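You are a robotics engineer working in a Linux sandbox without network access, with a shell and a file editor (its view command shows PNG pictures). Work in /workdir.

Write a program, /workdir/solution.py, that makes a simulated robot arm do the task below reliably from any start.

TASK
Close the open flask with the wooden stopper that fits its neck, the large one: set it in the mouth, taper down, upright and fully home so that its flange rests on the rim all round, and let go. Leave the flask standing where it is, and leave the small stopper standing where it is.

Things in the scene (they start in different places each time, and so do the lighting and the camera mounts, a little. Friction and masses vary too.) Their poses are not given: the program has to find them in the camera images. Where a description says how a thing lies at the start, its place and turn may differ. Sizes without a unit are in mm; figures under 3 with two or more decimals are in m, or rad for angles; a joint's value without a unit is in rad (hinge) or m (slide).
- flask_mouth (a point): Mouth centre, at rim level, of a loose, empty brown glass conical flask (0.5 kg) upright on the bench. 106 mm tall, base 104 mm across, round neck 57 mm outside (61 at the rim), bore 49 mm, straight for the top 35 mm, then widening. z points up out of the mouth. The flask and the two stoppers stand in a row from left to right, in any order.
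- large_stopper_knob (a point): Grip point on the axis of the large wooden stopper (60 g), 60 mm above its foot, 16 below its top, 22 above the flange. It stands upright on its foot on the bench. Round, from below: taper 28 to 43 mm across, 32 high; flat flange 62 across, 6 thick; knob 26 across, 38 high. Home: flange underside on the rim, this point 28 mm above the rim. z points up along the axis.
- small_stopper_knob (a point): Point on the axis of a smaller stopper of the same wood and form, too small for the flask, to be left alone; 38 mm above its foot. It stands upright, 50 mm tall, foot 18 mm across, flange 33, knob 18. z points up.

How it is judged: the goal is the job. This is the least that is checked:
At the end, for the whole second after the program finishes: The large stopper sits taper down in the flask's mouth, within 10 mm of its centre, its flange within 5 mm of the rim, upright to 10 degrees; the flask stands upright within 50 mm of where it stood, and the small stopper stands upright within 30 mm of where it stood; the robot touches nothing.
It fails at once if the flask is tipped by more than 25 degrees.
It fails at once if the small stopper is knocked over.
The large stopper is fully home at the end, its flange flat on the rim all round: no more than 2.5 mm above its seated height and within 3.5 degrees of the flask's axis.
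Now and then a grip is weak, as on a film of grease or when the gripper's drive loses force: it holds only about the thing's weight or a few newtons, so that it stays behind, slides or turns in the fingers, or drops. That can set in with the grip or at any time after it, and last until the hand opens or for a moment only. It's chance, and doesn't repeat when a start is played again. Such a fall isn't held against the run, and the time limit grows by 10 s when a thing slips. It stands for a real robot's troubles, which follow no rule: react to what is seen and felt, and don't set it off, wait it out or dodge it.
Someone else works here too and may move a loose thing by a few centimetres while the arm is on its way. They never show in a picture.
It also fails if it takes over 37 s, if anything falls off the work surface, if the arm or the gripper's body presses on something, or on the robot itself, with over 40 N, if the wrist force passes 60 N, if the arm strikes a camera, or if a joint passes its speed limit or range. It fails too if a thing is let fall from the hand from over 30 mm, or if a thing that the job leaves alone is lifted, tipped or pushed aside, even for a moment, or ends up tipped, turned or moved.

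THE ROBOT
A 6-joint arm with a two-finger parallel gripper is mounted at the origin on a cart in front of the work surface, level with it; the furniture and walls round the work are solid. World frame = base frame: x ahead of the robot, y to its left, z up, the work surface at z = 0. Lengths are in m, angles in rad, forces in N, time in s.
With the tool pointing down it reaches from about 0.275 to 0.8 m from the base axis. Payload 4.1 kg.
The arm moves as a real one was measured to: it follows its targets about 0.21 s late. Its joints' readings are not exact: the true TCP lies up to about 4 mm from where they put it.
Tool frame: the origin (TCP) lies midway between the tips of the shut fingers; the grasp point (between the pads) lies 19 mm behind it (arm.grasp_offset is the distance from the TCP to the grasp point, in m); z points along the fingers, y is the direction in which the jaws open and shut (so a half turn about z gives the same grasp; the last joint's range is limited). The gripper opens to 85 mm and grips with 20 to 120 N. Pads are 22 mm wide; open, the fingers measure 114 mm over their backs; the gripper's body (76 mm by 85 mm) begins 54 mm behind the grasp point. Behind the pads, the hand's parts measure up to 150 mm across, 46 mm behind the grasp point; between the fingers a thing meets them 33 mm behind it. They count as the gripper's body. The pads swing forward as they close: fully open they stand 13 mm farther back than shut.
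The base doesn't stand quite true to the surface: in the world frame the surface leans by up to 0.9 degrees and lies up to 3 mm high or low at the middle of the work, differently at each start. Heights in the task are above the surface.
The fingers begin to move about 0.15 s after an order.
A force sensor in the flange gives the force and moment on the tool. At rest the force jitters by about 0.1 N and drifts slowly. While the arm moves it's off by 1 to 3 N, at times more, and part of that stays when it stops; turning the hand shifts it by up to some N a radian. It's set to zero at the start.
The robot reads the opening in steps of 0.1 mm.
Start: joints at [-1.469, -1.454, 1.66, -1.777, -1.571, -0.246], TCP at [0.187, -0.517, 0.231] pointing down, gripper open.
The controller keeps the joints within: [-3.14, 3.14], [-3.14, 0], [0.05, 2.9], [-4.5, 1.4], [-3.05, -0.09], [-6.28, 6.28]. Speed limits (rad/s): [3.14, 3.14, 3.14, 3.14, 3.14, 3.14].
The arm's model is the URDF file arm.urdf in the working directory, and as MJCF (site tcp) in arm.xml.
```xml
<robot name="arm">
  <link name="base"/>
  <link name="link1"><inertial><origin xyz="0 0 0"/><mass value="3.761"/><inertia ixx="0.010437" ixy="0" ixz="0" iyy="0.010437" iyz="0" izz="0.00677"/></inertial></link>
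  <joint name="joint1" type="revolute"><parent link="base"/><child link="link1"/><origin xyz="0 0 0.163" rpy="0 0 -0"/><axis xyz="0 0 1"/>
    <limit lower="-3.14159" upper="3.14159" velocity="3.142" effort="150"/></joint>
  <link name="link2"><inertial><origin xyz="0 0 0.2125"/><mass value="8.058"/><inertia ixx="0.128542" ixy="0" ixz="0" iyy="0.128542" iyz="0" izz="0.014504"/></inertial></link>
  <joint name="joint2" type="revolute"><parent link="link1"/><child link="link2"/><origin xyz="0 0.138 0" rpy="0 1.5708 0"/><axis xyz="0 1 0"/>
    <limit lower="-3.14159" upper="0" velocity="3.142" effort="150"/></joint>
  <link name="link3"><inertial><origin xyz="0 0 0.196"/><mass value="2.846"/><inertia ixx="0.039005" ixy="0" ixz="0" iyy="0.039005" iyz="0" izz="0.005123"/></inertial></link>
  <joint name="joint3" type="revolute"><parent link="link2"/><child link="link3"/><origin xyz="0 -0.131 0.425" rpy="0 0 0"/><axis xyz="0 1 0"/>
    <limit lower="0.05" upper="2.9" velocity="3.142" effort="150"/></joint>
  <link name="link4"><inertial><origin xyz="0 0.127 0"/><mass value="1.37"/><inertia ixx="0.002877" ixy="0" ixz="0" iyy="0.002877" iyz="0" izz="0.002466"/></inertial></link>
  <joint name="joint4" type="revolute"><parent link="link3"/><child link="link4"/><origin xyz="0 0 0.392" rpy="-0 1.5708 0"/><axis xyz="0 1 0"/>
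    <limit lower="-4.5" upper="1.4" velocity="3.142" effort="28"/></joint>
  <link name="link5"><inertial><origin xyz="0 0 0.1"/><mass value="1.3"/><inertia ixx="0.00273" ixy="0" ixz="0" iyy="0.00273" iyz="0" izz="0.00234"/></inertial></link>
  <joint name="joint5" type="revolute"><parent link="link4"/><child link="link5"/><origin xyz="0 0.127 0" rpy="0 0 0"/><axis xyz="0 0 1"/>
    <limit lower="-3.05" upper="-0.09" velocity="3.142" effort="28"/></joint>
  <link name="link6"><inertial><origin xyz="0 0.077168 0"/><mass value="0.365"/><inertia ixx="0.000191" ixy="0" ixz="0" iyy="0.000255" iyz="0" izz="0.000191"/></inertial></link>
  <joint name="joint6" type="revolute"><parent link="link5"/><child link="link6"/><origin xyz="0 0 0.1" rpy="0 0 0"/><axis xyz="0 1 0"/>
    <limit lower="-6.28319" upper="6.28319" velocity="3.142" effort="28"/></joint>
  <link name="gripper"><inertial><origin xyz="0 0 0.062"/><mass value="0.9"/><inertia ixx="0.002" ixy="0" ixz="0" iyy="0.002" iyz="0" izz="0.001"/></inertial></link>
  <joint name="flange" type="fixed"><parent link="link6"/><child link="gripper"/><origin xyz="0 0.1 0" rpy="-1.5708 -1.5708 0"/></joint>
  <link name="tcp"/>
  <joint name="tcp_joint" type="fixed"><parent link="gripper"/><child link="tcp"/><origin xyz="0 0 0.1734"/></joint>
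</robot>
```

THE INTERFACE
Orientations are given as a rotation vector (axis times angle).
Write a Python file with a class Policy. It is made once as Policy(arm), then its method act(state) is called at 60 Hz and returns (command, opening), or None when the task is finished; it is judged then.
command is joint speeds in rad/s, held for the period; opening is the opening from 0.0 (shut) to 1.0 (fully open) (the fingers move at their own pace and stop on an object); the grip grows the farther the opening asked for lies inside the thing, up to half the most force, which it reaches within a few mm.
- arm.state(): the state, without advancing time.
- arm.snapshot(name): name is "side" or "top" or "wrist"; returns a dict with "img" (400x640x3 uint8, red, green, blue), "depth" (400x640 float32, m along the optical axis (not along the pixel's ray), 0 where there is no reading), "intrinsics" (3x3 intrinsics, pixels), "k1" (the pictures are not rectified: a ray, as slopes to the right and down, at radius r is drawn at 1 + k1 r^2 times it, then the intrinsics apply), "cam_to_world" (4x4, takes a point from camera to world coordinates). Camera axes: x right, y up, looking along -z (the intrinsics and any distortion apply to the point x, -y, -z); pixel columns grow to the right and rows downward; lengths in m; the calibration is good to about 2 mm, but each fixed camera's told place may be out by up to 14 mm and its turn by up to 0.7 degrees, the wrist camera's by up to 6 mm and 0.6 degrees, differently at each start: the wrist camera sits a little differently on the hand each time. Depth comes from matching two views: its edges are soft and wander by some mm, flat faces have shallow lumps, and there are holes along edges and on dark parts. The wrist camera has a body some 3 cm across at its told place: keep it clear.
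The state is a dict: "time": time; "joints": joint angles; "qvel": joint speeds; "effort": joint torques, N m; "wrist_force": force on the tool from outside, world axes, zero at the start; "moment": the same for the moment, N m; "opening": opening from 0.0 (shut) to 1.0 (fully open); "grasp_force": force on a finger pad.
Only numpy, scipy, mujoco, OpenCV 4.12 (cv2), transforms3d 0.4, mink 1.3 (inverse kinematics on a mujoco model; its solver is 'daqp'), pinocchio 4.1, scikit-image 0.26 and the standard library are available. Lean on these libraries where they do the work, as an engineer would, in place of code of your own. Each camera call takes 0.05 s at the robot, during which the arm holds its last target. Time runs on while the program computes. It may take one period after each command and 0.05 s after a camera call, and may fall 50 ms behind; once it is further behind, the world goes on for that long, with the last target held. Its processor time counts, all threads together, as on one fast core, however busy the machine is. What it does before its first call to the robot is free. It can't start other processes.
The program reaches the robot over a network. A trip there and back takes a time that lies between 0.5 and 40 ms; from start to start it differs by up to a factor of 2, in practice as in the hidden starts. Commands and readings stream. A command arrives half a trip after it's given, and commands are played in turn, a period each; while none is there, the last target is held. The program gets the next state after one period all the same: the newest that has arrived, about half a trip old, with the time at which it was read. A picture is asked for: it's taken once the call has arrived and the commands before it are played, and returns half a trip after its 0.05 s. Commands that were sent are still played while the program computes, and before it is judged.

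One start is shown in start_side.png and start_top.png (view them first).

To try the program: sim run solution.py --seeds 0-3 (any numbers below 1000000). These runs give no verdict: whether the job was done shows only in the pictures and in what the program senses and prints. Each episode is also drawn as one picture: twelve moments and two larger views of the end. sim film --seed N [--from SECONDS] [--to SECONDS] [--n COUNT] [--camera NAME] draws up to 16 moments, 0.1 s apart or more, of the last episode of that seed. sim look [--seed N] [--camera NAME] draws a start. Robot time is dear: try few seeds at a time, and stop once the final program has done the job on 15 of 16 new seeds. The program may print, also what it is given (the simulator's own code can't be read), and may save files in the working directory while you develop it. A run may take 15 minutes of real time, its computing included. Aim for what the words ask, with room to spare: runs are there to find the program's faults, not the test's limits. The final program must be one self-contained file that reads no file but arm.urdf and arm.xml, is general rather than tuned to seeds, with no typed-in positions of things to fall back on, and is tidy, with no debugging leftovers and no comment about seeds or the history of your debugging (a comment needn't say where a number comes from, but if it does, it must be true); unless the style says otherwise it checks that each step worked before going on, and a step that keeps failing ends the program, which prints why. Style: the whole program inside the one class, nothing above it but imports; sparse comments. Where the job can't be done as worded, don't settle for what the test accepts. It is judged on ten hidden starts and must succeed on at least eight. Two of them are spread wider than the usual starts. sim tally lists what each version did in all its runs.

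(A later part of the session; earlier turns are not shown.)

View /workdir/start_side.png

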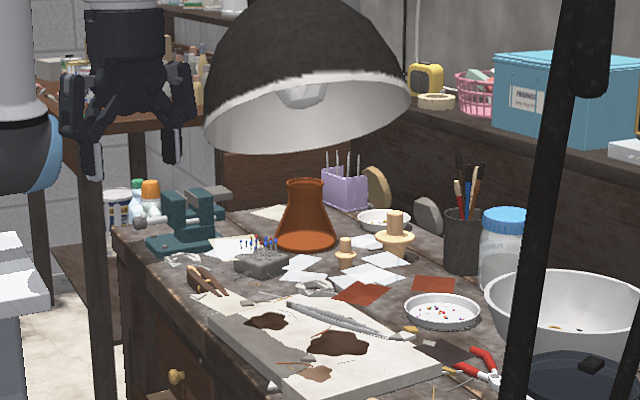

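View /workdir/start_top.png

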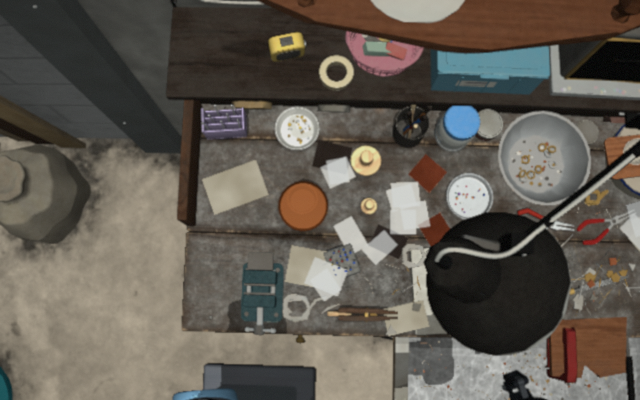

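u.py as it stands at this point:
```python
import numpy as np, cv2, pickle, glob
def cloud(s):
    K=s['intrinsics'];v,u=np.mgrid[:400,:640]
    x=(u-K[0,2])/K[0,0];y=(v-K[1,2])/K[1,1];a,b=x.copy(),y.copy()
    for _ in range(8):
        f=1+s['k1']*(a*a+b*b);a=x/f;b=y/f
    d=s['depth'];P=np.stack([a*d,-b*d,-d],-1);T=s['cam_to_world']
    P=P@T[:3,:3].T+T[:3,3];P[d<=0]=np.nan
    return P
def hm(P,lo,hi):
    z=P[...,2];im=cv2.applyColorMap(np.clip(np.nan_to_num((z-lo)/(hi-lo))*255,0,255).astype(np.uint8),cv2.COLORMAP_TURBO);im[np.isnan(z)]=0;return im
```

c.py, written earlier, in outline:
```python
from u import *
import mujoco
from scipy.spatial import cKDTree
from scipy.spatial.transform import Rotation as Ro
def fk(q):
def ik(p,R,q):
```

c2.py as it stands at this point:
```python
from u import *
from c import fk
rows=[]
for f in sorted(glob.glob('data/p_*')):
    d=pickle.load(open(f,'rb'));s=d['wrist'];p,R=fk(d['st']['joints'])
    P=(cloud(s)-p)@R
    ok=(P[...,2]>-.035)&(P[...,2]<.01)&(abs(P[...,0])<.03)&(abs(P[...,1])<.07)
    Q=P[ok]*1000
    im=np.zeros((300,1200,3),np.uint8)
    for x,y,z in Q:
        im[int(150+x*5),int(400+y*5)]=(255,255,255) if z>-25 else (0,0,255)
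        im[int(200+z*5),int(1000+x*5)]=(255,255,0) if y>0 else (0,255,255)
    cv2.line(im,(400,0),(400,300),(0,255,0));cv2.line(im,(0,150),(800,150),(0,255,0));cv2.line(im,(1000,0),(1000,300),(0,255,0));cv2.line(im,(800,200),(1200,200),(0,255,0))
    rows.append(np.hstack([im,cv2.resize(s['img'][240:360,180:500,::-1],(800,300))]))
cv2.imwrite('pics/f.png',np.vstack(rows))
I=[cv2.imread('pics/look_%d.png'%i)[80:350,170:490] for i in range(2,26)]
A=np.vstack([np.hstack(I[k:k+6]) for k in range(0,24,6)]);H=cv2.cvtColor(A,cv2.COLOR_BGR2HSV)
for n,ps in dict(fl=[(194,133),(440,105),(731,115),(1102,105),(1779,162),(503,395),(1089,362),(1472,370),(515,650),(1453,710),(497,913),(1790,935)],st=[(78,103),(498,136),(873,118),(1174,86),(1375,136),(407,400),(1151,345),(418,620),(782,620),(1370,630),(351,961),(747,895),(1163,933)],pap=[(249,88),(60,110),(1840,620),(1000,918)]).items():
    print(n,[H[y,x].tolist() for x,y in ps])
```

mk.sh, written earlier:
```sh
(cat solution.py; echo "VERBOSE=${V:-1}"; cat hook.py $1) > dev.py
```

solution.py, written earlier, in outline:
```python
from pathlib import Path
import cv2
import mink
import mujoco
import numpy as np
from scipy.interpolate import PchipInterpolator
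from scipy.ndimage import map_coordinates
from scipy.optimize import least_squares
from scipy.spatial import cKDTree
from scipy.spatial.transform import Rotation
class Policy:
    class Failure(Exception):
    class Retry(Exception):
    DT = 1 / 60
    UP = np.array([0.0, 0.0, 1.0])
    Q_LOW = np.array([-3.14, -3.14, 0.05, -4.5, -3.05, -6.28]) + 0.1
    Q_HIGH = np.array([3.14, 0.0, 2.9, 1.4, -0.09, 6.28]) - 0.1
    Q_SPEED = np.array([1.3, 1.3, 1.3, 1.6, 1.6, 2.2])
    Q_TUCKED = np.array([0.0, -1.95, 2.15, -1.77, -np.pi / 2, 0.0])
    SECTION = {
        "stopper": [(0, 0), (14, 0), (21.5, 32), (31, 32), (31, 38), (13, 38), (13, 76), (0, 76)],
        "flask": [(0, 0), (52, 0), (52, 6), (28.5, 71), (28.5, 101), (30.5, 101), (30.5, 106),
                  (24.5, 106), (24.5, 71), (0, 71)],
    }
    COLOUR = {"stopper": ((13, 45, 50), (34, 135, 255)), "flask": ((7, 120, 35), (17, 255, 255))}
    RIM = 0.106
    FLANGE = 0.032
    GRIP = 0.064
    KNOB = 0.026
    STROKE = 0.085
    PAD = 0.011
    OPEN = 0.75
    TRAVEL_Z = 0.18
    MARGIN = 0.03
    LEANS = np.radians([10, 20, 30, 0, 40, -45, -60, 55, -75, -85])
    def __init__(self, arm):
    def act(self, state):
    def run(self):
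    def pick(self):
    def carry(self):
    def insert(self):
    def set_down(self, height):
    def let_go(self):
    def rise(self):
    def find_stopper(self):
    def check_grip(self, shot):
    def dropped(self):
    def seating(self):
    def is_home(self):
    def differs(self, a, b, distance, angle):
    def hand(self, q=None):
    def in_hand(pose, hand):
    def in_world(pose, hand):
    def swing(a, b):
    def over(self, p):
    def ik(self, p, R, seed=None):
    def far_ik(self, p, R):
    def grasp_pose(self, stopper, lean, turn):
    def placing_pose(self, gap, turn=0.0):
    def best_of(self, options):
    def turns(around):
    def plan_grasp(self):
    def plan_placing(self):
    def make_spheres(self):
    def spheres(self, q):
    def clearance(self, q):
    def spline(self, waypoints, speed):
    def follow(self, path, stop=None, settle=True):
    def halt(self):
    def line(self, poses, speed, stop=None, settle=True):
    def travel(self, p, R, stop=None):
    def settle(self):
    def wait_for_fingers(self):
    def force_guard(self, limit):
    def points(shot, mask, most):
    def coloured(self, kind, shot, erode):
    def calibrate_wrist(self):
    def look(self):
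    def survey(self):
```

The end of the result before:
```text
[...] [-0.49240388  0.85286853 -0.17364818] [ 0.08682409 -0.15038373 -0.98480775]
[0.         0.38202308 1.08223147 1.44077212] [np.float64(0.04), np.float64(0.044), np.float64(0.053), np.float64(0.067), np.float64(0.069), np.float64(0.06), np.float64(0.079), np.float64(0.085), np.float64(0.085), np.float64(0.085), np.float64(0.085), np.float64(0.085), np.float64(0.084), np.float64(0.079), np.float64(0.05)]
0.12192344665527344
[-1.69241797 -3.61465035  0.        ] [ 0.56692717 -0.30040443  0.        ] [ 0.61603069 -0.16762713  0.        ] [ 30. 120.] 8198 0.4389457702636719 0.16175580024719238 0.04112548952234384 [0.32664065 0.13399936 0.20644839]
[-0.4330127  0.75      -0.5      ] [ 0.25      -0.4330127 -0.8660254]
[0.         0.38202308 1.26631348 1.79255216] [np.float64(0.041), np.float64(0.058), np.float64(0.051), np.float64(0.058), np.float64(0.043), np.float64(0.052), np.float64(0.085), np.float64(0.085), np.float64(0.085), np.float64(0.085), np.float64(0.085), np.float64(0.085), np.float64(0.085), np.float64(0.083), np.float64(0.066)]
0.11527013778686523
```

```bash
cd /workdir; sh mk.sh; sim run dev.py --seeds 0
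```

```text
seed 0: ran (28.29 s, 0.07 s of it while the program computed)
  peaks (forces smoothed over 0.04 s; joint_speed as a share of its limit): {'wrist_N': 8.23, 'joint_speed': 0.6}
  printed:
    0.0 plan [ 20. 100.] cpu 0.11 stopper [ 0.626 -0.297  0.   ] [0. 0. 1.] flask [ 0.57  -0.077  0.   ]
    3.0 #3 flask None [0 0 0]  F [ -4.9 -16.5   2.9]
    3.0 #3 stopper ([616.4, -296.3, 2.8], [2.0, -9.0, 1000.0]) [22.18  0.96  0.49] hand [ 32.   -9.  108.9] [-3.505e+02  2.000e-01 -9.366e+02] F [ -4.9 -16.5   2.9]
    4.2 #4 flask None [0 0 0]  F [ -4.6 -16.7   2.8]
    4.2 #4 stopper ([616.7, -296.3, 2.6], [11.0, -5.0, 1000.0]) [22.22  0.96  0.43] hand [ 0.3  0.9 26.7] [-339.6    9.9 -940.5] F [ -4.6 -16.7   2.8]
    5.6 #5 stopper ([616.9, -296.1, 2.5], [17.0, -5.0, 1000.0]) [22.05  0.98  0.38] hand [  0.2   0.6 -18.4] [-342.7    5.4 -939.4] F [ -4.7 -16.4   2.4]
    6.2 #6 stopper ([616.2, -296.2, 2.3], [15.0, -8.0, 1000.0]) [20.27  0.99  0.37] hand [  0.2  -0.3 -18.2] [-345.4    3.8 -938.5] F [ -4.9 -16.5   4.4]
    7.0 #7 stopper ([616.1, -296.3, 13.9], [15.0, -5.0, 1000.0]) [20.28  0.99  0.37] hand [  0.1  -0.4 -18.3] [-342.4    3.4 -939.5] F [ -5.  -16.4   1.7]
    8.4 #8 stopper ([616.1, -296.2, 130.9], [17.0, -5.0, 1000.0]) [19.95  0.99  0.35] hand [  0.3  -0.2 -18.3] [-342.7    5.7 -939.4] F [ -5.  -16.9   1.7]
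    10.0 #9 stopper ([569.9, -77.7, 131.0], [-0.0, -2.0, 1000.0]) [20.48  0.99  0.35] hand [  0.2  -0.2 -18.3] [-344.6    5.  -938.7] F [ -5.2 -16.8   2.1]
    10.0 #9 flask ([571.3, -74.2, 4.6], [0.0, 0.0, 1000.0]) [51.27  0.88  0.69]  F [ -5.2 -16.8   2.1]
    10.8 #10 stopper ([571.1, -74.3, 118.7], [-1.0, -1.0, 1000.0]) [19.69  0.99  0.35] hand [  0.2  -0.4 -18.3] [-345.     3.4 -938.6] F [ -5.1 -17.    2.4]
    10.8 #10 flask ([571.6, -74.1, 4.5], [0.0, 0.0, 1000.0]) [48.53  0.92  0.69]  F [ -5.1 -17.    2.4]
    12.2 #11 stopper ([571.6, -73.8, 82.6], [1.0, -5.0, 1000.0]) [18.99  0.99  0.34] hand [  0.2  -0.3 -18.3] [-349.3    3.5 -937. ] F [ -4.5 -16.6   2.1]
    13.5 #12 stopper ([571.9, -74.2, 78.4], [1.0, 1.0, 1000.0]) [19.45  1.    0.36] hand [  0.2  -0.2 -18.3] [-347.2    5.1 -937.8] F [ -4.7 -16.7   5. ]
    15.2 #13 flask ([571.4, -75.0, 7.0], [0.0, 0.0, 1000.0]) [43.84  0.99  0.59]  F [ -5.2 -17.    2.5]
    15.2 #13 stopper ([570.8, -73.7, 78.3], [12.0, -14.0, 1000.0]) [21.23  0.99  0.4 ] hand [-0.2 -0.5 31.8] [-361.8   13.2 -932.2] F [ -5.2 -17.    2.5]
    15.3 seating off 0.9 h -2.7 tilt 1.1
    15.3 plan [ 10. 120.] cpu 0.02 stopper [ 0.571 -0.074  0.078] [ 0.01 -0.01  1.  ] flask [ 0.571 -0.075  0.007]
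    16.4 #14 flask ([571.8, -75.6, 6.0], [0.0, 0.0, 1000.0]) [34.98  0.99  0.56]  F [ -1.8 -17.    1.1]
    16.4 #14 stopper ([571.1, -74.6, 78.2], [12.0, -5.0, 1000.0]) [21.45  0.98  0.45] hand [ 1.4  0.1 38.1] [-166.7    4.3 -986. ] F [ -1.8 -17.    1.1]
    17.1 #15 flask ([572.2, -75.6, 7.0], [0.0, 0.0, 1000.0]) [35.95  0.99  0.58]  F [ -1.6 -17.7   1.4]
    17.1 #15 stopper ([571.6, -74.7, 78.1], [10.0, -6.0, 1000.0]) [21.18  0.98  0.45] hand [-0.2  0.2 26.6] [-173.2   -2.6 -984.9] F [ -1.6 -17.7   1.4]
    18.4 #16 stopper ([571.6, -74.3, 78.0], [12.0, -5.0, 1000.0]) [22.24  0.99  0.36] hand [  0.3   0.4 -18.4] [-173.8    2.5 -984.8] F [ -2.  -17.5   1.6]
    19.1 #17 stopper ([571.0, -74.8, 78.0], [15.0, -4.0, 1000.0]) [18.42  1.    0.38] hand [  0.4  -0.2 -18.4] [-174.5    6.2 -984.6] F [ -1.9 -17.7   3.4]
    19.9 #18 stopper ([570.5, -74.5, 89.4], [19.0, -10.0, 1000.0]) [19.01  1.    0.39] hand [  0.3  -0.4 -18.3] [-180.7    6.1 -983.5] F [ -1.8 -17.3   0.3]
    20.9 #19 stopper ([570.8, -74.6, 138.0], [17.0, -3.0, 1000.0]) [18.74  1.    0.36] hand [  0.5  -0.2 -18.4] [-174.5    7.4 -984.6] F [ -1.8 -17.2   0.3]
    21.6 #20 stopper ([572.0, -75.6, 137.9], [2.0, -2.0, 1000.0]) [18.69  1.    0.36] hand [  0.3  -0.3 -18.4] [-176.5    7.4 -984.3] F [ -1.6 -16.8   0.5]
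    21.6 #20 flask ([571.6, -75.3, 4.7], [0.0, 0.0, 1000.0]) [40.95  0.96  0.72]  F [ -1.6 -16.8   0.5]
    22.5 #21 stopper ([571.5, -75.3, 118.8], [1.0, -0.0, 1000.0]) [19.58  0.99  0.36] hand [  0.3  -0.2 -18.3] [-177.1    8.1 -984.2] F [ -1.6 -16.7   0.8]
    22.5 #21 flask ([571.8, -74.8, 4.5], [0.0, 0.0, 1000.0]) [40.29  0.97  0.68]  F [ -1.6 -16.7   0.8]
    23.8 #22 stopper ([571.6, -74.7, 82.8], [0.0, -2.0, 1000.0]) [18.6   1.    0.36] hand [  0.3  -0.4 -18.3] [-179.     7.2 -983.8] F [ -1.8 -17.3   0.9]
    25.1 #23 stopper ([571.6, -74.9, 78.3], [3.0, -0.0, 1000.0]) [18.8   1.    0.35] hand [  0.4  -0.4 -18.3] [-180.3   10.6 -983.6] F [ -1.8 -17.3   4.1]
    26.9 #24 flask ([571.8, -75.5, 6.3], [0.0, 0.0, 1000.0]) [37.05  0.99  0.61]  F [ -2.  -17.4   1.1]
    26.9 #24 stopper ([571.1, -74.9, 78.2], [13.0, -5.0, 1000.0]) [21.79  0.99  0.41] hand [-0.1 -0.4 31.8] [-189.    16.5 -981.8] F [ -2.  -17.4   1.1]
    27.0 seating off 0.6 h -2.1 tilt 0.8
    The stopper is home.
    dump 16609225 mount [-2.2  2.4  0. ]
seed 0 drawn, picture: /workdir/pics/film_5_0.png
1 run
```

View /workdir/pics/film_5_0.png

```bash
cd /workdir; cat > v.py <<'E'
from u import *
import sys
from solution import Policy
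d=pickle.load(open('data/r_%s.pkl'%sys.argv[1],'rb'));ids=[int(a) for a in sys.argv[2:]]
rows=[]
for i in ids:
    s=dict(d['shots'][i][2]);im=s['img'][...,::-1].copy();hsv=cv2.cvtColor(im,cv2.COLOR_BGR2HSV)
    M=np.dstack([cv2.inRange(hsv,*Policy.COLOUR['stopper']),cv2.inRange(hsv,*Policy.COLOUR['flask']),(s['depth']==0)*np.uint8(255)])
    pl=np.zeros((400,640,3),np.uint8)
    for j,kind,r,T in d['fits']:
        if j!=i or r is None: continue
        s['cam_to_world']=T;P=cloud(s)[cv2.erode(M[...,int(kind=='flask')],np.ones((5,5),np.uint8))>0];D=P-r[0];h=D@r[1];rr=np.sqrt((D*D).sum(1)-h*h)
        o=300*(kind=='flask');ok=(rr<.07)&(h>-.01)&(h<.115)
        cv2.polylines(pl,[np.int32([(o+a*3.3,380-b*3.3) for a,b in Policy.SECTION[kind]])],True,(0,0,255))
        pl[np.clip((380-h[ok]*3300).astype(int),0,399),(o+rr[ok]*3300).astype(int)]=255
    cv2.putText(im,'#%d %.1f'%(i,d['shots'][i][1]),(5,20),0,.7,(0,255,0),2)
    rows.append(np.hstack([im,M,pl]))
cv2.imwrite('pics/v.png',np.vstack(rows))
E
python3 v.py 16609225 3 9 12 13
```

View /workdir/pics/v.png

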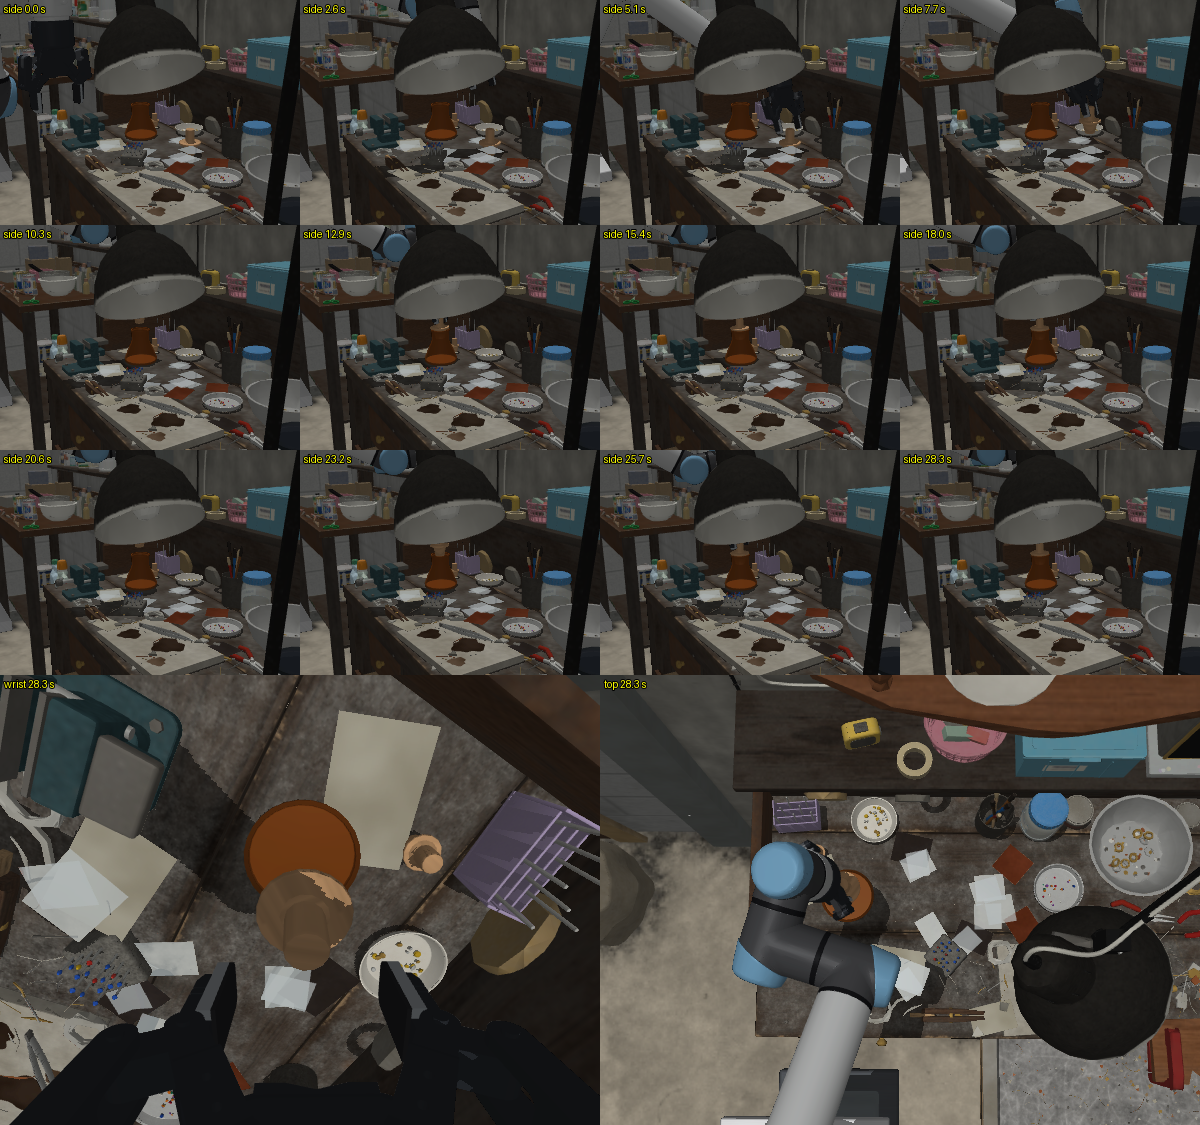

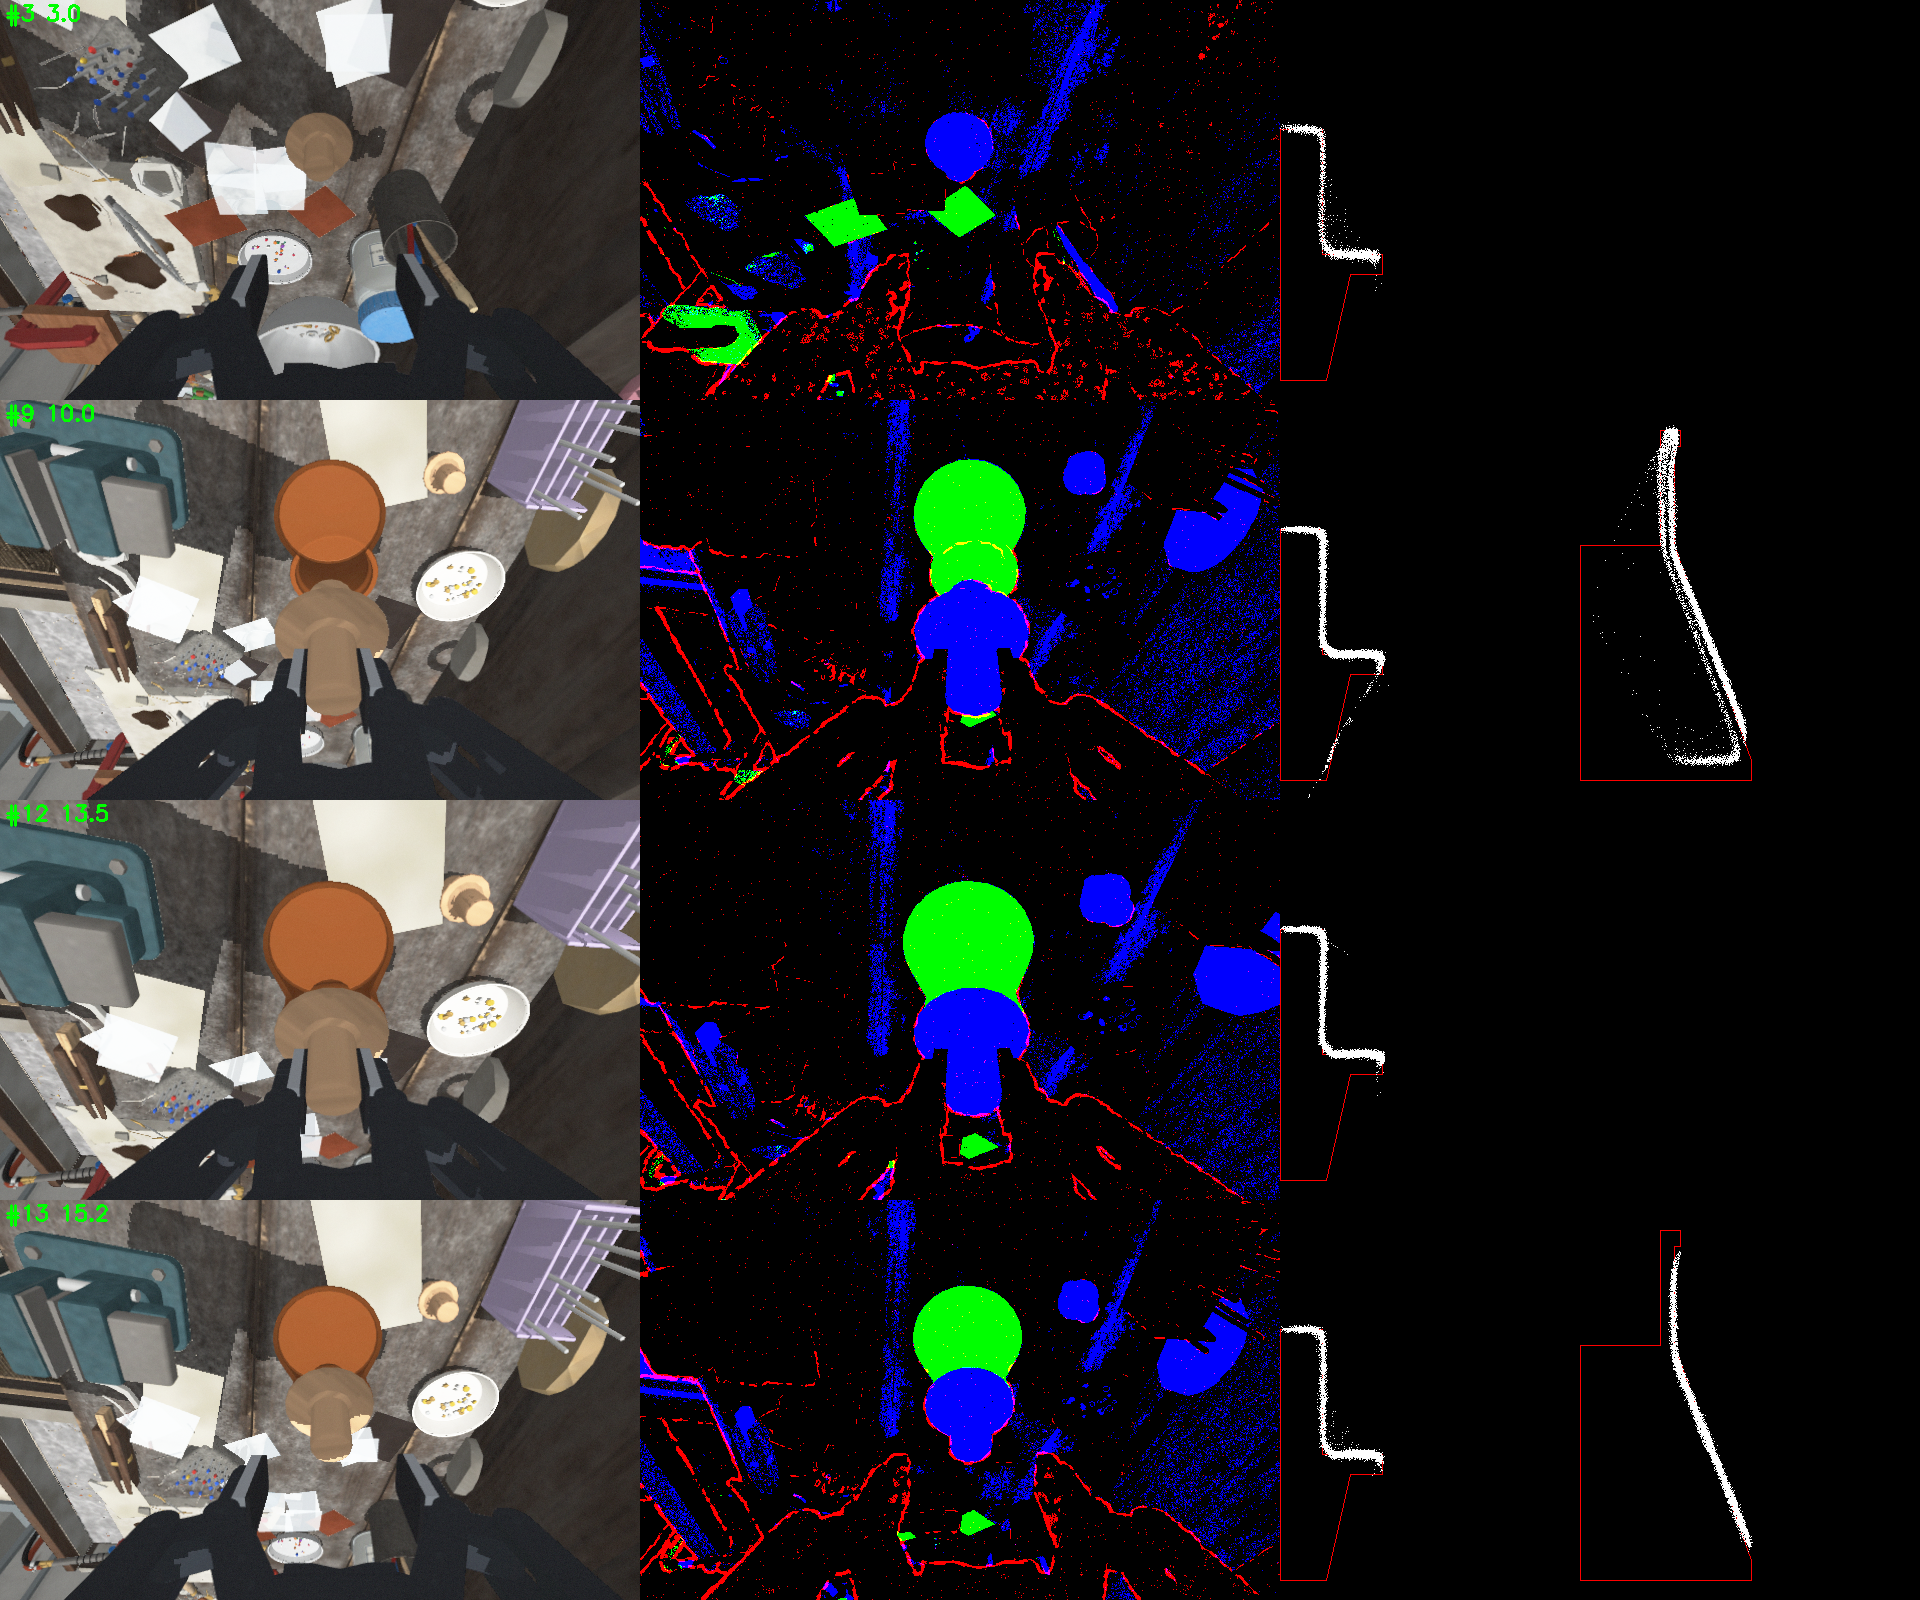

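```bash
cd /workdir; cat > pr.py <<'E'
from u import *
from solution import Policy
d=pickle.load(open('data/r_16609225.pkl','rb'))
pl=np.zeros((1150,600,3),np.uint8)
for j,kind,r,T in d['fits']:
    if r is None: continue
    s=dict(d['shots'][j][2]);s['cam_to_world']=T;hsv=cv2.cvtColor(s['img'],cv2.COLOR_RGB2HSV);P=cloud(s)
    D=P-r[0];h=D@r[1];rr=np.sqrt(np.maximum((D*D).sum(-1)-h*h,0))
    on=(rr<.028)&(h>.036)&(h<.078) if kind=='stopper' else (rr<.05)&(rr>.03)&(h>.03)&(h<.07)
    if j in(3,5,9,12,13):print(j,kind,np.percentile(hsv[on],[3,50,97],axis=0).T.tolist())
    if kind=='flask' and j in (9,10,20,21):
        Q=P[cv2.erode(cv2.inRange(hsv,*Policy.COLOUR['flask']),np.ones((5,5),np.uint8))>0]-[r[0][0],r[0][1],.0043];rr=np.hypot(Q[:,0],Q[:,1]);ok=(rr<.059)&(Q[:,2]<.112)&(Q[:,2]>0)
        pl[(1140-Q[ok,2]*1e4).astype(int),(rr[ok]*1e4).astype(int)]=255
for k in range(0,1150,50):
    cv2.line(pl,(0,1140-k),(600,1140-k),(0,90,0));cv2.line(pl,(k,0),(k,1150),(0,90,0));cv2.putText(pl,str(k//10),(0,1140-k),0,.5,(0,255,255));cv2.putText(pl,str(k//10),(k,15),0,.5,(0,255,255))
cv2.imwrite('pics/v.png',pl)
L=d['log'];np.set_printoptions(suppress=True,linewidth=200)
from c import fk
for l in L[(L[:,0]>12.5)&(L[:,0]<14.3)][::3]:print(l[0].round(2),(fk(l[1:7])[0]*1e3).round(2),(fk(l[7:13])[0]*1e3).round(2),l[13:].round(2))
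E
python3 pr.py
```

View /workdir/pics/v.png

```text
3 stopper [[13.0, 14.0, 16.0], [90.0, 95.0, 100.0], [119.0, 132.0, 144.0]]
5 stopper [[13.0, 14.0, 16.0], [90.0, 95.0, 100.0], [115.0, 127.0, 140.0]]
9 stopper [[13.0, 15.0, 120.0], [17.0, 93.0, 98.0], [39.0, 148.0, 163.0]]
9 flask [[11.0, 11.0, 12.0], [165.0, 178.0, 183.0], [92.0, 183.0, 187.0]]
12 stopper [[13.0, 15.0, 120.0], [16.0, 93.0, 98.0], [38.0, 145.0, 159.0]]
13 flask [[11.0, 11.0, 12.0], [173.0, 180.0, 185.0], [112.0, 179.0, 183.0]]
13 stopper [[13.0, 15.0, 20.0], [75.0, 94.0, 98.0], [133.0, 148.0, 249.0]]
12.52 [573.15 -80.39 129.3 ] [573.18 -80.42 128.67] [ -4.56 -16.4    1.8    0.29  58.8    0.  ]
12.57 [573.16 -80.39 129.24] [573.18 -80.43 128.31] [ -4.74 -16.13   1.98   0.29  58.8    0.  ]
12.62 [573.16 -80.4  129.13] [573.18 -80.44 127.93] [ -4.63 -16.43   2.38   0.29  58.8    0.  ]
12.67 [573.16 -80.4  128.96] [573.18 -80.44 127.53] [ -5.19 -16.7    2.15   0.29  58.8    0.  ]
12.72 [573.16 -80.4  128.74] [573.18 -80.45 127.13] [ -4.94 -16.33   1.82   0.29  58.8    0.  ]
12.77 [573.16 -80.41 128.46] [573.17 -80.45 126.73] [ -4.77 -16.54   2.35   0.29  58.8    0.  ]
12.82 [573.16 -80.41 128.15] [573.17 -80.46 126.34] [ -4.77 -16.46   1.85   0.29  58.8    0.  ]
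12.87 [573.15 -80.42 127.8 ] [573.16 -80.47 125.94] [ -4.85 -16.57   2.3    0.29  58.8    0.  ]
12.92 [573.15 -80.42 127.44] [573.16 -80.47 125.54] [ -4.82 -16.72   2.03   0.29  58.8    0.  ]
12.97 [573.14 -80.43 127.06] [573.16 -80.48 125.15] [ -4.56 -16.88   2.71   0.29  58.8    0.  ]
13.02 [573.14 -80.44 126.68] [573.15 -80.48 124.75] [ -4.2  -16.75   2.22   0.29  58.8    0.  ]
13.07 [573.14 -80.44 126.29] [573.14 -80.49 124.35] [ -4.21 -16.32   2.33   0.29  58.8    0.  ]
13.12 [573.13 -80.45 125.91] [573.14 -80.49 123.96] [ -4.71 -16.41   2.35   0.29  58.8    0.  ]
13.17 [573.12 -80.45 125.51] [573.13 -80.5  123.56] [ -4.84 -16.25   2.64   0.29  58.8    0.  ]
13.22 [573.21 -80.54 125.3 ] [573.13 -80.47 124.93] [ -5.73 -16.29   7.82   0.29  59.34   0.  ]
13.27 [573.35 -80.62 125.21] [573.13 -80.46 125.39] [ -6.35 -15.86  10.71   0.29  59.64   0.  ]
13.32 [573.43 -80.67 125.19] [573.13 -80.46 125.39] [ -6.03 -16.44  11.51   0.29  59.74   0.  ]
13.37 [573.41 -80.65 125.26] [573.13 -80.46 125.39] [ -5.69 -16.31   8.85   0.29  59.62   0.  ]
13.42 [573.36 -80.62 125.32] [573.13 -80.46 125.39] [ -5.05 -16.71   6.56   0.29  59.18   0.  ]
13.47 [573.32 -80.6  125.37] [573.13 -80.46 125.39] [ -4.67 -16.67   4.99   0.29  59.05   0.75]
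13.6 [573.23 -80.54 125.43] [573.13 -80.46 125.39] [ -4.97 -16.86   3.87   0.29  58.94   0.75]
13.65 [573.21 -80.52 125.44] [573.13 -80.46 125.39] [ -4.8  -16.47   3.54   0.29  58.92   0.75]
13.7 [573.19 -80.5  125.44] [573.13 -80.46 125.39] [ -4.58 -16.73   3.43   0.29  58.91   0.75]
13.75 [573.17 -80.49 125.43] [573.13 -80.46 125.39] [ -5.4  -16.59   2.44   0.3    6.14   0.75]
13.8 [573.14 -80.47 125.38] [573.13 -80.46 125.39] [ -5.22 -16.7    2.87   0.38   0.     0.75]
13.85 [573.14 -80.47 125.39] [573.13 -80.46 125.39] [ -4.87 -16.53   2.78   0.47   0.     0.75]
13.9 [573.14 -80.47 125.39] [573.13 -80.46 125.39] [ -5.01 -16.64   3.02   0.56   0.     0.75]
13.95 [573.14 -80.47 125.39] [573.13 -80.46 125.39] [ -5.15 -16.38   2.88   0.64   0.     0.75]
14.0 [573.14 -80.46 125.39] [573.13 -80.46 125.39] [ -4.72 -16.47   2.83   0.73   0.     0.75]
14.05 [573.14 -80.47 125.4 ] [573.13 -80.46 125.39] [ -5.22 -16.45   2.71   0.75   0.     0.75]
14.1 [573.14 -80.47 125.4 ] [573.13 -80.46 125.39] [ -5.1  -16.48   3.13   0.75   0.     0.75]
14.15 [573.13 -80.46 125.4 ] [573.13 -80.46 125.4 ] [ -5.04 -16.34   2.86   0.75   0.     0.75]
14.2 [573.14 -80.46 125.4 ] [573.11 -80.34 125.73] [ -4.7  -16.45   2.7    0.75   0.     0.75]
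14.25 [573.14 -80.46 125.4 ] [573.   -79.75 127.37] [ -5.04 -16.55   3.05   0.75   0.     0.75]
```

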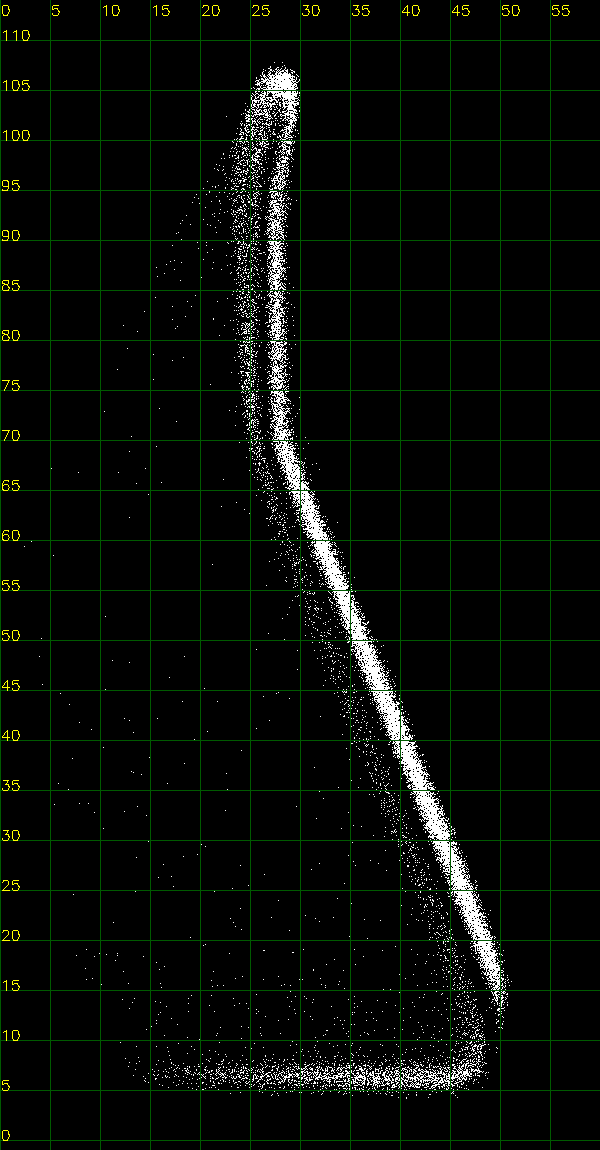

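```bash
cd /workdir; cat > c2.py <<'E'
from u import *
from c import fk
rows=[]
for f,e in zip(sorted(glob.glob('data/p_*')),[(-2.18,2.32),(-3.98,1.13),(1.14,.59),(-1.69,-3.61)]):
    d=pickle.load(open(f,'rb'));s=d['wrist'];p,R=fk(d['st']['joints'])
    P=(cloud(s)-p)@R*1000-[*e,0]
    ok=(P[...,2]>-100)&(P[...,2]<0)&(abs(P[...,0])<45)&(abs(P[...,1])<80)
    Q=P[ok];Q=Q[np.argsort(Q[:,0])]
    im=np.zeros((500,900,3),np.uint8)
    C=cv2.applyColorMap(np.uint8(np.clip((Q[:,0]+10)*7,0,255)),cv2.COLORMAP_TURBO)[:,0]
    im[(-Q[:,2]*5).astype(int),(abs(Q[:,1])*5).astype(int)]=C
    C=cv2.applyColorMap(np.uint8(np.clip((abs(Q[:,1]))*3.2,0,255)),cv2.COLORMAP_TURBO)[:,0]
    im[(-Q[:,2]*5).astype(int),(650+Q[:,0]*5).astype(int)]=C
    for k in range(0,900,50):cv2.line(im,(0,k),(900,k),(60,60,60));cv2.line(im,(k,0),(k,500),(60,60,60))
    rows.append(im)
cv2.imwrite('pics/f.png',np.vstack([np.hstack(rows[:2]),np.hstack(rows[2:])]))
E
python3 c2.py
```

View /workdir/pics/f.png

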